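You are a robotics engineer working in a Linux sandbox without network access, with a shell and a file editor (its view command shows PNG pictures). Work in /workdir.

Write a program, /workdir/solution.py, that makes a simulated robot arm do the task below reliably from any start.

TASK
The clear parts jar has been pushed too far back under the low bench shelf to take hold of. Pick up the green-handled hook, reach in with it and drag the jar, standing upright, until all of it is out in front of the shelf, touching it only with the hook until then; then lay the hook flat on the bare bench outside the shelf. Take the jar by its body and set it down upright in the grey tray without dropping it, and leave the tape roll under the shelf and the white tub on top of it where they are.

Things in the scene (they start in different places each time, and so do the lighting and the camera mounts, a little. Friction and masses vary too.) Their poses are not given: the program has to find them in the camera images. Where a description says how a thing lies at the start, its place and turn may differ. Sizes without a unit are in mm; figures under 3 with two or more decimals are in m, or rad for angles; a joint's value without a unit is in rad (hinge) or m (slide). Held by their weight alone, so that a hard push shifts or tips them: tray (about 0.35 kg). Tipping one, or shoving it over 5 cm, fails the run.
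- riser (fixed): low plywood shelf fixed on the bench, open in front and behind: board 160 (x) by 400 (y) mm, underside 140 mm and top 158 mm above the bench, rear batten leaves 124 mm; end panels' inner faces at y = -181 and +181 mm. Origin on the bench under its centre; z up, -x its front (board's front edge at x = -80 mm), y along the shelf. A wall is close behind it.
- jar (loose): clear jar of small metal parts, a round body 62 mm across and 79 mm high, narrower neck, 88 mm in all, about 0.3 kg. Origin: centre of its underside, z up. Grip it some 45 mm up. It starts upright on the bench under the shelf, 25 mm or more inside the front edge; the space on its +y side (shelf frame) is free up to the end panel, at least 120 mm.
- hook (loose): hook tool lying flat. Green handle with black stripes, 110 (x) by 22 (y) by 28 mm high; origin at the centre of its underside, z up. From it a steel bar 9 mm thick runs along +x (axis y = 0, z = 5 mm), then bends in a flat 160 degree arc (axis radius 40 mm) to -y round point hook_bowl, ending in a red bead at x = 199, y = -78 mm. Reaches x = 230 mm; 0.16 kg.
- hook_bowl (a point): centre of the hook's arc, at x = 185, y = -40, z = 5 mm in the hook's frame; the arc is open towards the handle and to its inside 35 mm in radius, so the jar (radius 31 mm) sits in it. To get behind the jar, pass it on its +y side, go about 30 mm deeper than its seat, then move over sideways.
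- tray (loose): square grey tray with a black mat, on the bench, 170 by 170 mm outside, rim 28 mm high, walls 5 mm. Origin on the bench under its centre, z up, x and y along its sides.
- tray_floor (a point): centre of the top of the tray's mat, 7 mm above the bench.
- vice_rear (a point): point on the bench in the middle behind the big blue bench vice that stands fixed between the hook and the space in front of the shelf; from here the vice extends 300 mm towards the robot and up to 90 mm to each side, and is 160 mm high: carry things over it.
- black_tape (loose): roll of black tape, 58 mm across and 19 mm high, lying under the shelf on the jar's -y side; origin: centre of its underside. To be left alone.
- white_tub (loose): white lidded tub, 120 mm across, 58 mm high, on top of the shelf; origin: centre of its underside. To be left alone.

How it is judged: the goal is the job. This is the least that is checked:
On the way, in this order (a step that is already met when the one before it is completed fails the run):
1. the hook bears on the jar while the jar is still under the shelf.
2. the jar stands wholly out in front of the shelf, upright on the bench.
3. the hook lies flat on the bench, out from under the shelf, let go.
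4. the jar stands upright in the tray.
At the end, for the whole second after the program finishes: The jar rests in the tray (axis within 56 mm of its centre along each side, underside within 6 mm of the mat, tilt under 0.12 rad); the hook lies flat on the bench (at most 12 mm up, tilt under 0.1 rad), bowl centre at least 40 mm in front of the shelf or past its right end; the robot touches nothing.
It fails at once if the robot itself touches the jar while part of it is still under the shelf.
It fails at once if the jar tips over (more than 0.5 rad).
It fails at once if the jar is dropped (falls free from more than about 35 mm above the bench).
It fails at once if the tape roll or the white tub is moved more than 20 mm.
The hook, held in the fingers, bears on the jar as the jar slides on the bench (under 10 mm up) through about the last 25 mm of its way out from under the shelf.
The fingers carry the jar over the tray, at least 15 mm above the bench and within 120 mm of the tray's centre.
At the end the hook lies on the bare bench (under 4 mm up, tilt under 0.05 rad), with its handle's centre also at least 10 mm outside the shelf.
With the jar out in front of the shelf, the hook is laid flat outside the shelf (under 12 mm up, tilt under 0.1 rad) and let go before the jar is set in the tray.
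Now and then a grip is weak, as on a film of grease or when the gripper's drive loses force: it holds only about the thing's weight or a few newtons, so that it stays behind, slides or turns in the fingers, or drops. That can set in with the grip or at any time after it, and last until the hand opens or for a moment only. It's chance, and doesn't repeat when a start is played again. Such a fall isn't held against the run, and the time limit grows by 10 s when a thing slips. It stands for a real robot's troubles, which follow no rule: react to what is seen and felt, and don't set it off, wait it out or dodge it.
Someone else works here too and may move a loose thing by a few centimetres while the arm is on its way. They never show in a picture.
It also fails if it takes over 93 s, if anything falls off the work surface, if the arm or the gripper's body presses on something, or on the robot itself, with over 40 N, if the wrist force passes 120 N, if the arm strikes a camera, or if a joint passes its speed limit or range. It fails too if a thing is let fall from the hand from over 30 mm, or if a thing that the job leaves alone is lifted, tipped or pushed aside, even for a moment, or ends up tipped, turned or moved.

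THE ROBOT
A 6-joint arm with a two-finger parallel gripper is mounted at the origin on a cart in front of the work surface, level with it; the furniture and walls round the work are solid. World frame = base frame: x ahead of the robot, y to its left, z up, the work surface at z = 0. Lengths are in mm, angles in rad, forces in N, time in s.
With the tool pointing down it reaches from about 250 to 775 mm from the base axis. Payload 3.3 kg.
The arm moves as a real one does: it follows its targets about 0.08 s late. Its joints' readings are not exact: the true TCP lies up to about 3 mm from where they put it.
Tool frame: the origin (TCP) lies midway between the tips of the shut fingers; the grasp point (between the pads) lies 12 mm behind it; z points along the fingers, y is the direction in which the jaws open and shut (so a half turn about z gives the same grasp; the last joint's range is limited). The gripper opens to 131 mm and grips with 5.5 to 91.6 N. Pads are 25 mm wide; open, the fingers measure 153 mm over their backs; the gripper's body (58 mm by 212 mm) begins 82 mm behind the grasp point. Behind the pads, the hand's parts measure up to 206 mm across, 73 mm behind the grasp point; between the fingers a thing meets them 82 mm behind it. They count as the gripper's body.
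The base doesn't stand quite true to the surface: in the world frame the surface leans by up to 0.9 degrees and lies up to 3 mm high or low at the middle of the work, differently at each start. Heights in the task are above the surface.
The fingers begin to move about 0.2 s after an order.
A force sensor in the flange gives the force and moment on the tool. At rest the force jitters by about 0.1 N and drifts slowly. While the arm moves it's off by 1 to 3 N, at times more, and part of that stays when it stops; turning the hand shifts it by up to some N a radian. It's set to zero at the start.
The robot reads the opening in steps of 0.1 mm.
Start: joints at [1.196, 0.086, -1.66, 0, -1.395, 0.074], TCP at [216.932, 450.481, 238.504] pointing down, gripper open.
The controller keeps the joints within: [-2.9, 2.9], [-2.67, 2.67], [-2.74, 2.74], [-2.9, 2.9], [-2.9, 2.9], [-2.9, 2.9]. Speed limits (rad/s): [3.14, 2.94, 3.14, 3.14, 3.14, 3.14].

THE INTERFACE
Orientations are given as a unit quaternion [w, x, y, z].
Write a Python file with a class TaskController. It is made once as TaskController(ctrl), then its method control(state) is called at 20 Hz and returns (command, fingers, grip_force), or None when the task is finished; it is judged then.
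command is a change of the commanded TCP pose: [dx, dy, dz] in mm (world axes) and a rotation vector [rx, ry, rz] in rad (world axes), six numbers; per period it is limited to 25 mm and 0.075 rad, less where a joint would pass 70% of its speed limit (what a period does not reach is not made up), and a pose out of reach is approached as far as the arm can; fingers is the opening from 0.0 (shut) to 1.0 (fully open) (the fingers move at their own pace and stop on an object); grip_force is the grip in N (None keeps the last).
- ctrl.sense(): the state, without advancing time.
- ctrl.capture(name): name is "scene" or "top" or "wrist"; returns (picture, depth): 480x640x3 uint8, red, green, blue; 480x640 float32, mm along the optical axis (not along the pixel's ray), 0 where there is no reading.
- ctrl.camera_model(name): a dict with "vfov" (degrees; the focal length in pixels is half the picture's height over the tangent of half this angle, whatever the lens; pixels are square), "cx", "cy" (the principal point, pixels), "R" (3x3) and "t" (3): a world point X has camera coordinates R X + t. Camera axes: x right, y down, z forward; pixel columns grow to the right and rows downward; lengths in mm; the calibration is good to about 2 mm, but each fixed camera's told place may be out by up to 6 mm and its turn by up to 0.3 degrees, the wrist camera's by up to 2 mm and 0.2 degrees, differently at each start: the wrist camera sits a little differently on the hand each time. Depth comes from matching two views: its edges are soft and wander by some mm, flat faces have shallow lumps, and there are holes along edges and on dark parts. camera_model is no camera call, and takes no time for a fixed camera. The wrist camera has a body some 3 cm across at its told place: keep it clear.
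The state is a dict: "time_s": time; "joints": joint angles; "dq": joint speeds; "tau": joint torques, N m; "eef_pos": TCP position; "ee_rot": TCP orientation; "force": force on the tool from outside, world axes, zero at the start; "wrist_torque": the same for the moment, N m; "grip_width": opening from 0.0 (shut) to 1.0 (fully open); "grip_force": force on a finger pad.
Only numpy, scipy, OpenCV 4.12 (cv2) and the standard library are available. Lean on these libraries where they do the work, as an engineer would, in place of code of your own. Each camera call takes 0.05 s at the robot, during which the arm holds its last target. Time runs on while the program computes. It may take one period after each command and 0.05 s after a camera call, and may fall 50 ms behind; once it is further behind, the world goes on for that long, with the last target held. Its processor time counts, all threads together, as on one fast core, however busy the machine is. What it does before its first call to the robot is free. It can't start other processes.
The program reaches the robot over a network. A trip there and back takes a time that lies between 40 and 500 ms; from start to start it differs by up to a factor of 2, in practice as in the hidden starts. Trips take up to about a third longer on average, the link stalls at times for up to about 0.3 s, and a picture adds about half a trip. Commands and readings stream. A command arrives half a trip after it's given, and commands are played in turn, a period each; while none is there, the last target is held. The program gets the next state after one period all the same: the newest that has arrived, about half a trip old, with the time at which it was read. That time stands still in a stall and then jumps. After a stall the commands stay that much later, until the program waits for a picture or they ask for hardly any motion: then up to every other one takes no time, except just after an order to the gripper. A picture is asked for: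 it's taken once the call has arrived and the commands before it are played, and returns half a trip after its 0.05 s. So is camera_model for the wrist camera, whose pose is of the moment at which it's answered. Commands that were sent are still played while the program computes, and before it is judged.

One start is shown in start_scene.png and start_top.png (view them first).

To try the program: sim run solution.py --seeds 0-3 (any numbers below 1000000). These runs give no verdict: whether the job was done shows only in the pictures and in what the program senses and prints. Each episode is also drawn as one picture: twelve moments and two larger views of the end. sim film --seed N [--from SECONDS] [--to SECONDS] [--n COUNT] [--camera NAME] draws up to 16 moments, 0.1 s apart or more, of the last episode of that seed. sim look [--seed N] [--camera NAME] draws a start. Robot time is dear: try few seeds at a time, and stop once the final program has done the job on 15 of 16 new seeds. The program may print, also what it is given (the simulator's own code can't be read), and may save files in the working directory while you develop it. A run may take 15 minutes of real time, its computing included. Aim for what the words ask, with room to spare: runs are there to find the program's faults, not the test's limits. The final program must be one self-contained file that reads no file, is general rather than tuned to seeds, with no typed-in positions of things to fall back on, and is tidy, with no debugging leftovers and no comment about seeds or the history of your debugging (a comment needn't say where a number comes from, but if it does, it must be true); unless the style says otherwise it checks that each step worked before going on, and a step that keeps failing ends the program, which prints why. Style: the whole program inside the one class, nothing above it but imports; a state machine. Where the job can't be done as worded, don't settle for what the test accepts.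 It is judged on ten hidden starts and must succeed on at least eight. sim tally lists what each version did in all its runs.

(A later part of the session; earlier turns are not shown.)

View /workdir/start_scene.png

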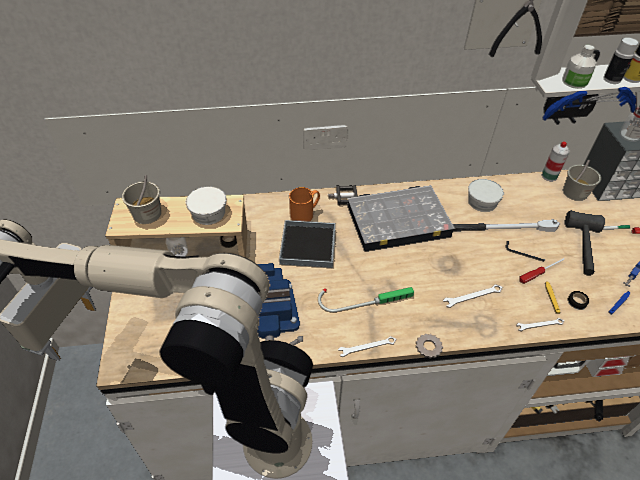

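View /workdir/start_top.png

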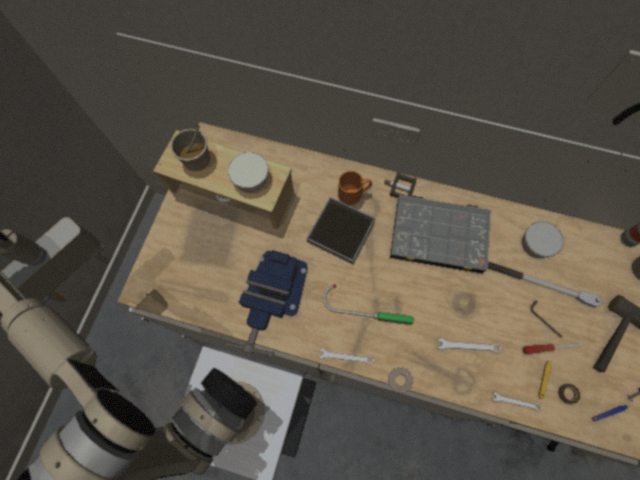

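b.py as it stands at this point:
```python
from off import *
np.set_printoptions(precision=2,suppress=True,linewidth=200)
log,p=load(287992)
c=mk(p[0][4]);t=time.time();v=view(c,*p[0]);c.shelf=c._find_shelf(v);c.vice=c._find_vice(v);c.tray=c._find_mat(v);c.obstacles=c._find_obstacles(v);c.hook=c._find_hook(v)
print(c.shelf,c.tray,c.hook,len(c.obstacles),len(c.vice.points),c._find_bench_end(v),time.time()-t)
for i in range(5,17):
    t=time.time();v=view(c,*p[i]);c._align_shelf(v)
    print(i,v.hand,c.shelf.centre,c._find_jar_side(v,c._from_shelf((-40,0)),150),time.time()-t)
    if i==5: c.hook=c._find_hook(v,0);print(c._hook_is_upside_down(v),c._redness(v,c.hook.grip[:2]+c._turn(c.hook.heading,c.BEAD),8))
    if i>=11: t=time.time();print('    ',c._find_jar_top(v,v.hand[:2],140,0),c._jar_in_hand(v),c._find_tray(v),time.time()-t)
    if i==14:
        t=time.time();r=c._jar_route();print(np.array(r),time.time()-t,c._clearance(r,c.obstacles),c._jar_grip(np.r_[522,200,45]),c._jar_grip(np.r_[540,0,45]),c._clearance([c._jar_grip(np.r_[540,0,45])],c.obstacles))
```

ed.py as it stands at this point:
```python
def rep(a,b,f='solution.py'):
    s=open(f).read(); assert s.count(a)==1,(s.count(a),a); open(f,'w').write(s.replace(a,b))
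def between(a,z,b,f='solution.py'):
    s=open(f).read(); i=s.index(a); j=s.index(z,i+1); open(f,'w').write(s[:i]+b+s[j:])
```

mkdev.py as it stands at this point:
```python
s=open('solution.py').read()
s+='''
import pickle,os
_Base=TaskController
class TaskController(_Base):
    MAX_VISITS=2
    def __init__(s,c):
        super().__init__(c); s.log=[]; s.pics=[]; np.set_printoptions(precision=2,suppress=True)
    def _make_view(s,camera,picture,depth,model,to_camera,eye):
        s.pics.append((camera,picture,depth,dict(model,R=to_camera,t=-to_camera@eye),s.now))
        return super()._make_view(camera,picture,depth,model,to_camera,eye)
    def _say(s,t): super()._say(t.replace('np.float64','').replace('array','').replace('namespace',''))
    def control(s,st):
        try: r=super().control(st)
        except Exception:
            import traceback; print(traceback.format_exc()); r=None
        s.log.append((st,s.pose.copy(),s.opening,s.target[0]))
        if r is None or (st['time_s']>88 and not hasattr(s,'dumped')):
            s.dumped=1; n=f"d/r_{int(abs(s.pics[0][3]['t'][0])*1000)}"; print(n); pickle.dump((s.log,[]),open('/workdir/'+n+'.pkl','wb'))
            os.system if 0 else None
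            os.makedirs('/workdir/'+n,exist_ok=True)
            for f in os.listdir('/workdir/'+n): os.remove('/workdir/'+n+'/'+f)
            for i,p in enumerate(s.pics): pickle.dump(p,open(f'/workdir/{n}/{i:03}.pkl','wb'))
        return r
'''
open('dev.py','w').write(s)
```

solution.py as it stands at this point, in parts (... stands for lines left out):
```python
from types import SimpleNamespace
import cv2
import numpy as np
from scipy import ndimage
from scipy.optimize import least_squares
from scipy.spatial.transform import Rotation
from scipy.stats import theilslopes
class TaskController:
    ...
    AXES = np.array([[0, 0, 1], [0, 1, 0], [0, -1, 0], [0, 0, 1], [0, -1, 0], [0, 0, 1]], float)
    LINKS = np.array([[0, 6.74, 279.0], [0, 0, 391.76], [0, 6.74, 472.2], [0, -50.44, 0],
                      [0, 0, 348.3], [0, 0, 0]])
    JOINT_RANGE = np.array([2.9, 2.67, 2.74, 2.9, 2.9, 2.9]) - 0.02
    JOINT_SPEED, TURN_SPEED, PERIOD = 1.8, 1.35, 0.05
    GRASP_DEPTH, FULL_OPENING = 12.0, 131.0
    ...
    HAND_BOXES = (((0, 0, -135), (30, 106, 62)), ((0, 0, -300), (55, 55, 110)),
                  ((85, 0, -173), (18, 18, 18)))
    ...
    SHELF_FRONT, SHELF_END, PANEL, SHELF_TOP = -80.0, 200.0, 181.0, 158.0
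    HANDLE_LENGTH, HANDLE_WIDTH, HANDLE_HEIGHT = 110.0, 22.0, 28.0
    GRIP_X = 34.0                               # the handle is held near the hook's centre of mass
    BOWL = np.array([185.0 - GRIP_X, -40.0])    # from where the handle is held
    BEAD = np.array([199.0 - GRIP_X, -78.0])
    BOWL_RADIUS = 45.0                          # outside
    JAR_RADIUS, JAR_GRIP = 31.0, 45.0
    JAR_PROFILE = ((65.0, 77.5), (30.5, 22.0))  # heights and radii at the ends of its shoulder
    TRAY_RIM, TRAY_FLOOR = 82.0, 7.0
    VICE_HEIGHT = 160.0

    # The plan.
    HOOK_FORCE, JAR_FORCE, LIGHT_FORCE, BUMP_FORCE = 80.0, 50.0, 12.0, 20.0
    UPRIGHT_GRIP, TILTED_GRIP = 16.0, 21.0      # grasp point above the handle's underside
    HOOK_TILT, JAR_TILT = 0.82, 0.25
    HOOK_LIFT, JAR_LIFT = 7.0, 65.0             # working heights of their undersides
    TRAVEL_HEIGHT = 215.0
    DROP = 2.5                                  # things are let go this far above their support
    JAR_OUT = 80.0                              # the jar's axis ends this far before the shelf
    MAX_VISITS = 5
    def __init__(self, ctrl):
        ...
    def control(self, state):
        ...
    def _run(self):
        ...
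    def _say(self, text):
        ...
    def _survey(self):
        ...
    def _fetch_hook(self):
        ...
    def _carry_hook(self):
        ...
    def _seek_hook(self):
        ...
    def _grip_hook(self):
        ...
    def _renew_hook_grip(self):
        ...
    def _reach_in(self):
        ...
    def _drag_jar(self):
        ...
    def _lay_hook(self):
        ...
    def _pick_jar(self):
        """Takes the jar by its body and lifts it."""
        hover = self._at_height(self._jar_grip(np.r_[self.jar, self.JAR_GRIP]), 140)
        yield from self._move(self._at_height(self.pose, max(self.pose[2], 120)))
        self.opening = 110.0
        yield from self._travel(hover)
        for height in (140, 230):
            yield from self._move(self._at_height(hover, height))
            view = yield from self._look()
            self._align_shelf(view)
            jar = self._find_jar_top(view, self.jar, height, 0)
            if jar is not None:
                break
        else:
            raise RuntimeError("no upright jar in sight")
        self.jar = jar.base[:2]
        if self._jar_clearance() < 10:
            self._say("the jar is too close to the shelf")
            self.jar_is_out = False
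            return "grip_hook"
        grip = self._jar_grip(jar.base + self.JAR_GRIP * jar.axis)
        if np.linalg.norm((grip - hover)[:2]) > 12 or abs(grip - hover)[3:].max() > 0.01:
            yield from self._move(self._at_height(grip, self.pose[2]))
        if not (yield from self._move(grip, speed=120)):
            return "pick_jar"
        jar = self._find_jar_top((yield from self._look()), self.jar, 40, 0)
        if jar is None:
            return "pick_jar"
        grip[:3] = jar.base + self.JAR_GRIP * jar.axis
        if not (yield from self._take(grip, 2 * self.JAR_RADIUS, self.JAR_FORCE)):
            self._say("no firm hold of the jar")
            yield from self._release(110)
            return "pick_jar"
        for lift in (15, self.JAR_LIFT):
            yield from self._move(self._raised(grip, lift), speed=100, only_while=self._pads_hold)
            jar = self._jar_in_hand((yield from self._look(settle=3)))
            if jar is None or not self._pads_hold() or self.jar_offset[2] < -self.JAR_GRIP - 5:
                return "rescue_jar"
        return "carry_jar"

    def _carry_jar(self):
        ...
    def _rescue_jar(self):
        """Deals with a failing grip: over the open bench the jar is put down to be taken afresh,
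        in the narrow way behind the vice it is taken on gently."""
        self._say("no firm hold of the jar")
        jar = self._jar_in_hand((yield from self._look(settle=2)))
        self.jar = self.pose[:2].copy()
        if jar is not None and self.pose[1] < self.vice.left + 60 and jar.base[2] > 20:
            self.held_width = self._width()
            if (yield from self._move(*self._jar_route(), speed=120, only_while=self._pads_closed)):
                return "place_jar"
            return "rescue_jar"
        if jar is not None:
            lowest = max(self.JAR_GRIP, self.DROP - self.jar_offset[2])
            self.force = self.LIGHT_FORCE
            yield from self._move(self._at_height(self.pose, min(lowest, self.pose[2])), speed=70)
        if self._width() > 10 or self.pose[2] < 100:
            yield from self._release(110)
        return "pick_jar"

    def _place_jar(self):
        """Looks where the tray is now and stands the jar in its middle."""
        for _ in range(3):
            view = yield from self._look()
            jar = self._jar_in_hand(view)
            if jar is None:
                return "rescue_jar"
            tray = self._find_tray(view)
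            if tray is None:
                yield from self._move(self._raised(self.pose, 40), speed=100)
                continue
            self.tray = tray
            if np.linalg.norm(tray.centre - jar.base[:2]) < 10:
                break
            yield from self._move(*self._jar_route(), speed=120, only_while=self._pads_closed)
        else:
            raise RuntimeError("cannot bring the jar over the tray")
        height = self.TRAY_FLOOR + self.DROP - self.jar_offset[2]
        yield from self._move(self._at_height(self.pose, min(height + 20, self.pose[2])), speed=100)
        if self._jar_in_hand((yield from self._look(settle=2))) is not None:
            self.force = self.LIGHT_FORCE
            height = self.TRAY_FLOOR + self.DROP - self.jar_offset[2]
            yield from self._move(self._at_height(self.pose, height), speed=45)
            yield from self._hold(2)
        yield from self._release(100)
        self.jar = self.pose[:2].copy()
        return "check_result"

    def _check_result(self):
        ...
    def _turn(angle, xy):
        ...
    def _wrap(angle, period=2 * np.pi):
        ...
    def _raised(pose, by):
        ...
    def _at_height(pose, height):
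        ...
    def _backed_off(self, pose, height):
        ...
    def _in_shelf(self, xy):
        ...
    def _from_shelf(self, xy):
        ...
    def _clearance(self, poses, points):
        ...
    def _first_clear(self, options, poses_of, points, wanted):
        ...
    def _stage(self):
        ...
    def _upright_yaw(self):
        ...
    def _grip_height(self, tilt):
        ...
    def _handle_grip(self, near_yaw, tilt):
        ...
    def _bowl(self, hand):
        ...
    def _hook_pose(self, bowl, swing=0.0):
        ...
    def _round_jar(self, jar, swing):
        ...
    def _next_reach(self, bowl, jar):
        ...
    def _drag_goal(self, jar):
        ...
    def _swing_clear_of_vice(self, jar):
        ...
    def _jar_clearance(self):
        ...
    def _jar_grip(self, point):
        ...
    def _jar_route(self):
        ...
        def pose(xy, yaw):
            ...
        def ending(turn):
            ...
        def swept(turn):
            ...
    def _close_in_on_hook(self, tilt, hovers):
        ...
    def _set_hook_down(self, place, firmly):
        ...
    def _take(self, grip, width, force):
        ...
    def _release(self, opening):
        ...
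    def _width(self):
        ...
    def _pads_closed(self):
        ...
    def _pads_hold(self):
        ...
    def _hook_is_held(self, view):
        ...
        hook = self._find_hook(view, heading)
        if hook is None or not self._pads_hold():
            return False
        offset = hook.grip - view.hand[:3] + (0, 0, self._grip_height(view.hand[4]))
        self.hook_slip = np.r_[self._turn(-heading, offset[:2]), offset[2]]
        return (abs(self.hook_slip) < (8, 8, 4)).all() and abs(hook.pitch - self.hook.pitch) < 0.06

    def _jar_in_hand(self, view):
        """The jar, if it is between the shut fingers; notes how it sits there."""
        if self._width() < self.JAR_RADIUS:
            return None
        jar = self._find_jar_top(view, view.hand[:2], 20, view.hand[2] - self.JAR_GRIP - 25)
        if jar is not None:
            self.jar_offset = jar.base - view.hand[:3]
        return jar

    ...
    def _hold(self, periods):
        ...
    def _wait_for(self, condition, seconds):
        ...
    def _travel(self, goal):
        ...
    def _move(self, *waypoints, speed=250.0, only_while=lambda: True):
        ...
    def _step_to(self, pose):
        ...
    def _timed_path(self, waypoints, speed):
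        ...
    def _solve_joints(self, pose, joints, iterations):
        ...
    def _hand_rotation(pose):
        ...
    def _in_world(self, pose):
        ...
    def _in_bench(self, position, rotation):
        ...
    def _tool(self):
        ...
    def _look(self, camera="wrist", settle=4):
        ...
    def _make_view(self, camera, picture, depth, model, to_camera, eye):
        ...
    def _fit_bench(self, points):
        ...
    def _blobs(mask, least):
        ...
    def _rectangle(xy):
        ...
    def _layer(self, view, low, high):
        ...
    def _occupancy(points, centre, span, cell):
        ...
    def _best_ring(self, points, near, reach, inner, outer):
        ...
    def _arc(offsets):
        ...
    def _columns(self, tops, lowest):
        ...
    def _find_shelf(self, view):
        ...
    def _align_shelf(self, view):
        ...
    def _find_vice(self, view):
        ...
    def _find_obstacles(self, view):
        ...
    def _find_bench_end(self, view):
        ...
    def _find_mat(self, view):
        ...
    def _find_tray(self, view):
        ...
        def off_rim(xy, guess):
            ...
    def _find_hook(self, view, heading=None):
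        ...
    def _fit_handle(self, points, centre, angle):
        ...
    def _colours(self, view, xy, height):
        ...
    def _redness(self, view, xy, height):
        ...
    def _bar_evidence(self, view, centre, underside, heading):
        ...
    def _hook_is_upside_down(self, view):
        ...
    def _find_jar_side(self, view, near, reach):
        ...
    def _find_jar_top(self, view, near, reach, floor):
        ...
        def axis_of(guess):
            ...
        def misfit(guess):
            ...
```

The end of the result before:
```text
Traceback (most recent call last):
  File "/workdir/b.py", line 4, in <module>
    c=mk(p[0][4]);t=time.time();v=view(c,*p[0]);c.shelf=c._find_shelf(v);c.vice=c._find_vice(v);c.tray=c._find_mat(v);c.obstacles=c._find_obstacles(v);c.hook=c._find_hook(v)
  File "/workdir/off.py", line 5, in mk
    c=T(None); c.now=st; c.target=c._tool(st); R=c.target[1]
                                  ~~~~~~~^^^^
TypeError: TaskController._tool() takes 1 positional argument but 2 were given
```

```bash
cd /workdir; sed -i 's/c._tool(st)/c._tool()/g' off.py; python3 b.py | sed 's/np.float64//g;s/namespace//g;s/array//g'
```

```text
(centre=([676.31, 151.93]), yaw=(-0.07241813143336187)) (centre=([ 613.45, -164.84]), yaw=(2.945485327241574)) (grip=([ 437.65, -331.86,    1.6 ]), heading=(4.473026058979185), pitch=0.0) 16812 5812 461.9328 0.051625967025756836
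5 [320.96 305.3   67.    -0.07   0.8 ] [675.55 141.48] [670.84 167.82] 0.011935949325561523
False 0.6
6 [368.13 298.8   29.2   -0.08   0.81] [675.52 141.04] [670.34 168.28] 0.008633613586425781
7 [369.88 324.27  28.51  -0.07   0.81] [675.6  142.18] [670.06 167.61] 0.009099245071411133
8 [565.27 308.41  27.6   -0.07   0.81] [668.62 144.78] [669.02 171.02] 0.011336326599121094
9 [552.84 219.34  28.05  -0.07   0.81] [668.53 143.14] [669.53 171.43] 0.011790275573730469
10 [366.55 251.16  29.06  -0.07   0.81] [668.36 140.8 ] [522.06 200.52] 0.009055137634277344
11 [325.96 354.79  67.64  -0.07   0.81] [668.52 142.95] [521.25 199.53] 0.008976221084594727
     None None None 0.03131675720214844
12 [519.94 199.98 127.79  -0.07   0.23] [669.57 145.27] None 0.013001441955566406
     (base=([521.16, 204.64,   0.96]), axis=([0.  , 0.01, 1.  ])) None None 0.03420615196228027
13 [521.27 198.68  43.01  -0.07   0.23] [669.38 144.51] [523.65 204.54] 0.012608051300048828
     (base=([519.92, 204.71,   1.12]), axis=([0.02, 0.  , 1.  ])) (base=([520.  , 204.7 ,   1.08]), axis=([0.02, 0.  , 1.  ])) None 0.031141281127929688
14 [523.19 199.48 102.75  -0.07   0.24] [669.58 145.26] [528.58 201.89] 0.011340856552124023
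     None (base=([521.49, 200.  ,  58.36]), axis=([0.01, 0.01, 1.  ])) None 0.033243656158447266
[[ 523.19  199.48  109.39   -0.07    0.24]
 [ 537.9   168.33  109.39   -0.07    0.24]
 [ 522.75  -40.61  109.39   -0.07    0.24]
 [ 514.23 -158.05  109.39    0.63    0.24]
 [ 615.15 -165.37  109.39    0.63    0.24]] 0.02151775360107422 44.921416002210144 [522.   200.    45.    -0.07   0.25] [540.     0.    45.    -0.07   0.25] 11.221472650251913
15 [ 613.93 -163.83   97.77   -0.07    0.23] [669.58 145.26] None 0.011755228042602539
     None (base=([ 611.47, -163.16,   53.59]), axis=([0.02, 0.  , 1.  ])) (centre=([ 604.53, -169.42]), yaw=(2.924379866895613)) 0.04082822799682617
16 [ 613.71 -164.95  141.29   -0.07    0.24] [669.58 145.26] None 0.009896516799926758
     (base=([ 611.12, -163.5 ,    8.2 ]), axis=([0.01, 0.01, 1.  ])) None (centre=([ 604.27, -169.23]), yaw=(2.9252047175100717)) 0.03379654884338379
```

```bash
cd /workdir; python3 - <<'E'
from ed import *
rep("((65.0, 77.5), (30.5, 22.0))","((66.0, 78.5), (30.5, 22.0))")
between("    def _jar_in_hand","    # ---",'''    def _jar_is_held(self, view):
        """True if the jar is between the shut fingers; notes how it sits there."""
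        if self._width() < self.JAR_RADIUS:
            return False
        jar = self._find_jar_top(view, view.hand[:2], 20, view.hand[2] - self.JAR_GRIP - 30)
        if jar is not None:
            self.jar_offset = jar.base - view.hand[:3]
        return True

''')
rep("""            jar = self._jar_in_hand((yield from self._look(settle=3)))
            if jar is None or not self._pads_hold() or self.jar_offset[2] < -self.JAR_GRIP - 5:
""","""            held = self._jar_is_held((yield from self._look(settle=3)))
            if not (held and self._pads_hold() and self.jar_offset[2] > -self.JAR_GRIP - 5):
""")
rep("""        for lift in (15, self.JAR_LIFT):
""","""        self.jar_offset = np.array([0, 0, -self.JAR_GRIP])
        for lift in (15, self.JAR_LIFT):
""")
rep("        jar = self._jar_in_hand((yield from self._look(settle=2)))\n","        held = self._jar_is_held((yield from self._look(settle=2)))\n")
rep("if jar is not None and self.pose[1] < self.vice.left + 60 and jar.base[2] > 20:","if held and self.pose[1] < self.vice.left + 60 and self.pose[2] + self.jar_offset[2] > 25:")
rep("""        if jar is not None:
            lowest""","""        if held:
            lowest""")
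rep("""            jar = self._jar_in_hand(view)
            if jar is None:
""","""            if not self._jar_is_held(view):
""")
rep("np.linalg.norm(tray.centre - jar.base[:2]) < 10","np.linalg.norm(tray.centre - (view.hand[:3] + self.jar_offset)[:2]) < 12")
rep("if self._jar_in_hand((yield from self._look(settle=2))) is not None:","if self._jar_is_held((yield from self._look(settle=2))):")
rep("""    def _say(s,t)""","""    def _hook_is_held(s,v):
        r=super()._hook_is_held(v)
        if not r or abs(s.hook_slip).max()>2: s._say(f'  held {r} {s.hook_slip}')
        return r
    def _jar_is_held(s,v):
        r=super()._jar_is_held(v)
        if not r or abs(s.jar_offset+(0,0,45)).max()>3: s._say(f'  jar held {r} {s.jar_offset}')
        return r
    def _next_reach(s,b,j):
        s._say(f'  jar {j} w {s.jar} rel {b-j} swing {s.swing:.2f}'); return super()._next_reach(b,j)
    def _first_clear(s,o,f,p,w):
        r=super()._first_clear(o,f,p,w); c=s._clearance(f(r),p)
        if c<w: s._say(f'  tight {r} {c:.0f}')
        return r
    def _find_tray(s,v):
        r=super()._find_tray(v); s._say(f'  tray {r and r.centre-s.tray.centre} jar {r and s.pose[:2]-r.centre} yaw {s.pose[3]:.2f}'); return r
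    def _say(s,t)""",'mkdev.py')
rep("MAX_VISITS=2","MAX_VISITS=3",'mkdev.py')
E
python3 mkdev.py; rm -rf d/r_*; sim run dev.py --seeds 17-20
```

```text
seed 17: ran (43.27 s, 0.15 s of it while the program computed)
  peaks (forces smoothed over 0.04 s; joint_speed as a share of its limit): {'wrist_N': 4.8, 'joint_speed': 0.59}
  printed:
      0.0 s  survey
      0.2 s  fetch_hook
      6.5 s  carry_hook
     12.4 s  grip_hook
     16.5 s  reach_in
     16.8 s    jar [-12.03 -19.71] w [716.55 216.33] rel [-154.72   38.77] swing 0.00
     17.9 s    jar [-12.59 -21.04] w [715.98 216.25] rel [-154.31  112.67] swing 0.00
     18.9 s    jar [-12.91 -20.16] w [715.68 216.86] rel [-89.99 109.82] swing 0.00
     19.9 s    jar [-13.09 -19.3 ] w [715.51 218.15] rel [-26.04 109.56] swing 0.00
     20.8 s    jar [-15.8  -18.76] w [715.47 219.09] rel [ 36.07 109.87] swing 0.00
     22.1 s  drag_jar
     25.3 s  lay_hook
     29.0 s  pick_jar
     34.4 s  the grip gave way (61 mm, 12 N)
     35.9 s  carry_jar
     38.3 s  place_jar
     38.6 s    tray [-1.51 -2.41] jar [1.12 1.54] yaw -0.02
     40.7 s  check_result
     41.9 s    tray [ 0.95 -0.59] jar [0.06 2.14] yaw -0.02
     41.9 s  done: the jar stands in the tray and the hook lies on the bench
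    d/r_249971
seed 18: ran (43.89 s, 0.17 s of it while the program computed)
  peaks (forces smoothed over 0.04 s; joint_speed as a share of its limit): {'wrist_N': 7.26, 'joint_speed': 0.59}; upsets: ['hook was moved 35 mm at 3.0 s']
  printed:
      0.0 s  survey
      0.2 s  fetch_hook
      7.4 s  carry_hook
     13.2 s  grip_hook
     17.3 s  reach_in
     17.5 s    jar [ 5.95 -5.9 ] w [753.86 178.71] rel [-171.41   57.07] swing 0.00
     18.4 s    jar [ 5.37 -7.78] w [753.27 178.53] rel [-171.29  110.65] swing 0.00
     19.4 s    jar [ 5.36 -7.48] w [753.32 179.39] rel [-101.44  108.65] swing 0.00
     20.4 s    jar [ 5.16 -5.91] w [753.21 180.64] rel [-31.96 108.31] swing 0.00
     21.4 s    jar [ 8.86 -5.73] w [752.96 181.51] rel [ 36.14 108.21] swing 0.00
     22.6 s  drag_jar
     26.1 s  lay_hook
     29.6 s  pick_jar
     36.3 s  carry_jar
     39.2 s  place_jar
     39.5 s    tray [-9.99 -5.23] jar [10.09  4.98] yaw -0.07
     41.4 s  check_result
     42.5 s    tray [ 0.05 -0.32] jar [10.07  5.34] yaw -0.07
     42.5 s  done: the jar stands in the tray and the hook lies on the bench
    d/r_265313
seed 19: ran (48.82 s, 0.27 s of it while the program computed)
  peaks (forces smoothed over 0.04 s; joint_speed as a share of its limit): {'wrist_N': 5.56, 'joint_speed': 0.59}
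  printed:
      0.0 s  survey
      0.3 s  fetch_hook
      7.0 s  carry_hook
     14.2 s  grip_hook
     20.8 s  reach_in
     21.1 s    jar [-15.97   7.14] w [693.35 253.41] rel [-148.96   -8.38] swing 0.00
     22.4 s    jar [-16.98   5.33] w [692.37 253.92] rel [-148.12  102.85] swing 0.00
     23.4 s    jar [-17.19   5.26] w [692.22 254.59] rel [-85.98 102.23] swing 0.00
     24.4 s    jar [-17.46   5.72] w [692.   255.39] rel [-24.48 102.36] swing 0.00
     25.4 s    jar [-12.32   6.69] w [691.73 256.27] rel [ 36.28 102.04] swing 0.00
     26.7 s  drag_jar
     29.9 s  lay_hook
     33.5 s  pick_jar
     40.3 s  carry_jar
     43.1 s  place_jar
     43.5 s    tray [-12.77  -7.23] jar [13.22  5.59] yaw 0.63
     44.2 s    tray [ 0.41 -0.89] jar [ 1.2  -0.36] yaw 0.63
     46.2 s  check_result
     47.4 s    tray [-0.19  0.7 ] jar [ 1.31 -1.07] yaw 0.63
     47.4 s  done: the jar stands in the tray and the hook lies on the bench
    d/r_261221
seed 20: ran (47.36 s, 0.17 s of it while the program computed)
  peaks (forces smoothed over 0.04 s; joint_speed as a share of its limit): {'wrist_N': 5.51, 'joint_speed': 0.59}; upsets: ['hook was moved 26 mm at 2.8 s']
  printed:
      0.0 s  survey
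      0.2 s  fetch_hook
      7.9 s  carry_hook
     14.8 s  grip_hook
     21.0 s    held True [-0.42  0.63 -3.11]
     21.0 s  reach_in
     21.3 s    held True [-0.52  0.59 -3.11]
     21.3 s    jar [-0.68  7.91] w [726.46 132.78] rel [-164.24  128.37] swing -0.08
     22.0 s    held True [-0.71  0.63 -3.18]
     22.0 s    jar [-0.51  8.87] w [726.61 133.03] rel [-165.32  100.66] swing -0.08
     23.0 s    held True [-0.73  0.58 -3.12]
     23.0 s    jar [-0.6   9.66] w [726.48 134.38] rel [-96.58 100.21] swing -0.08
     24.1 s    held True [-0.81  0.47 -3.18]
     24.1 s    jar [-0.12  9.91] w [726.93 135.16] rel [-30.52 100.39] swing -0.08
     25.1 s    held True [-0.51  0.55 -3.1 ]
     25.1 s    jar [ 0.03 10.93] w [726.5  136.03] rel [ 39.86 100.51] swing -0.08
     26.2 s    held True [-0.87  0.63 -3.15]
     26.2 s  drag_jar
     29.8 s    held True [-0.64  0.56 -3.09]
     29.8 s  lay_hook
     31.7 s    held True [-0.73  0.49 -3.09]
     33.3 s  pick_jar
     40.1 s  carry_jar
     42.5 s  place_jar
     42.9 s    tray [-3.27  7.17] jar [ 5.16 -8.59] yaw 0.04
     44.8 s  check_result
     45.9 s    tray [0.08 0.71] jar [ 5.03 -9.29] yaw 0.04
     45.9 s  done: the jar stands in the tray and the hook lies on the bench
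    d/r_255570
seed 17 drawn, picture: /workdir/pics/film_14_17.png
seed 18 drawn, picture: /workdir/pics/film_14_18.png
seed 19 drawn, picture: /workdir/pics/film_14_19.png
seed 20 drawn, picture: /workdir/pics/film_14_20.png
4 run
```

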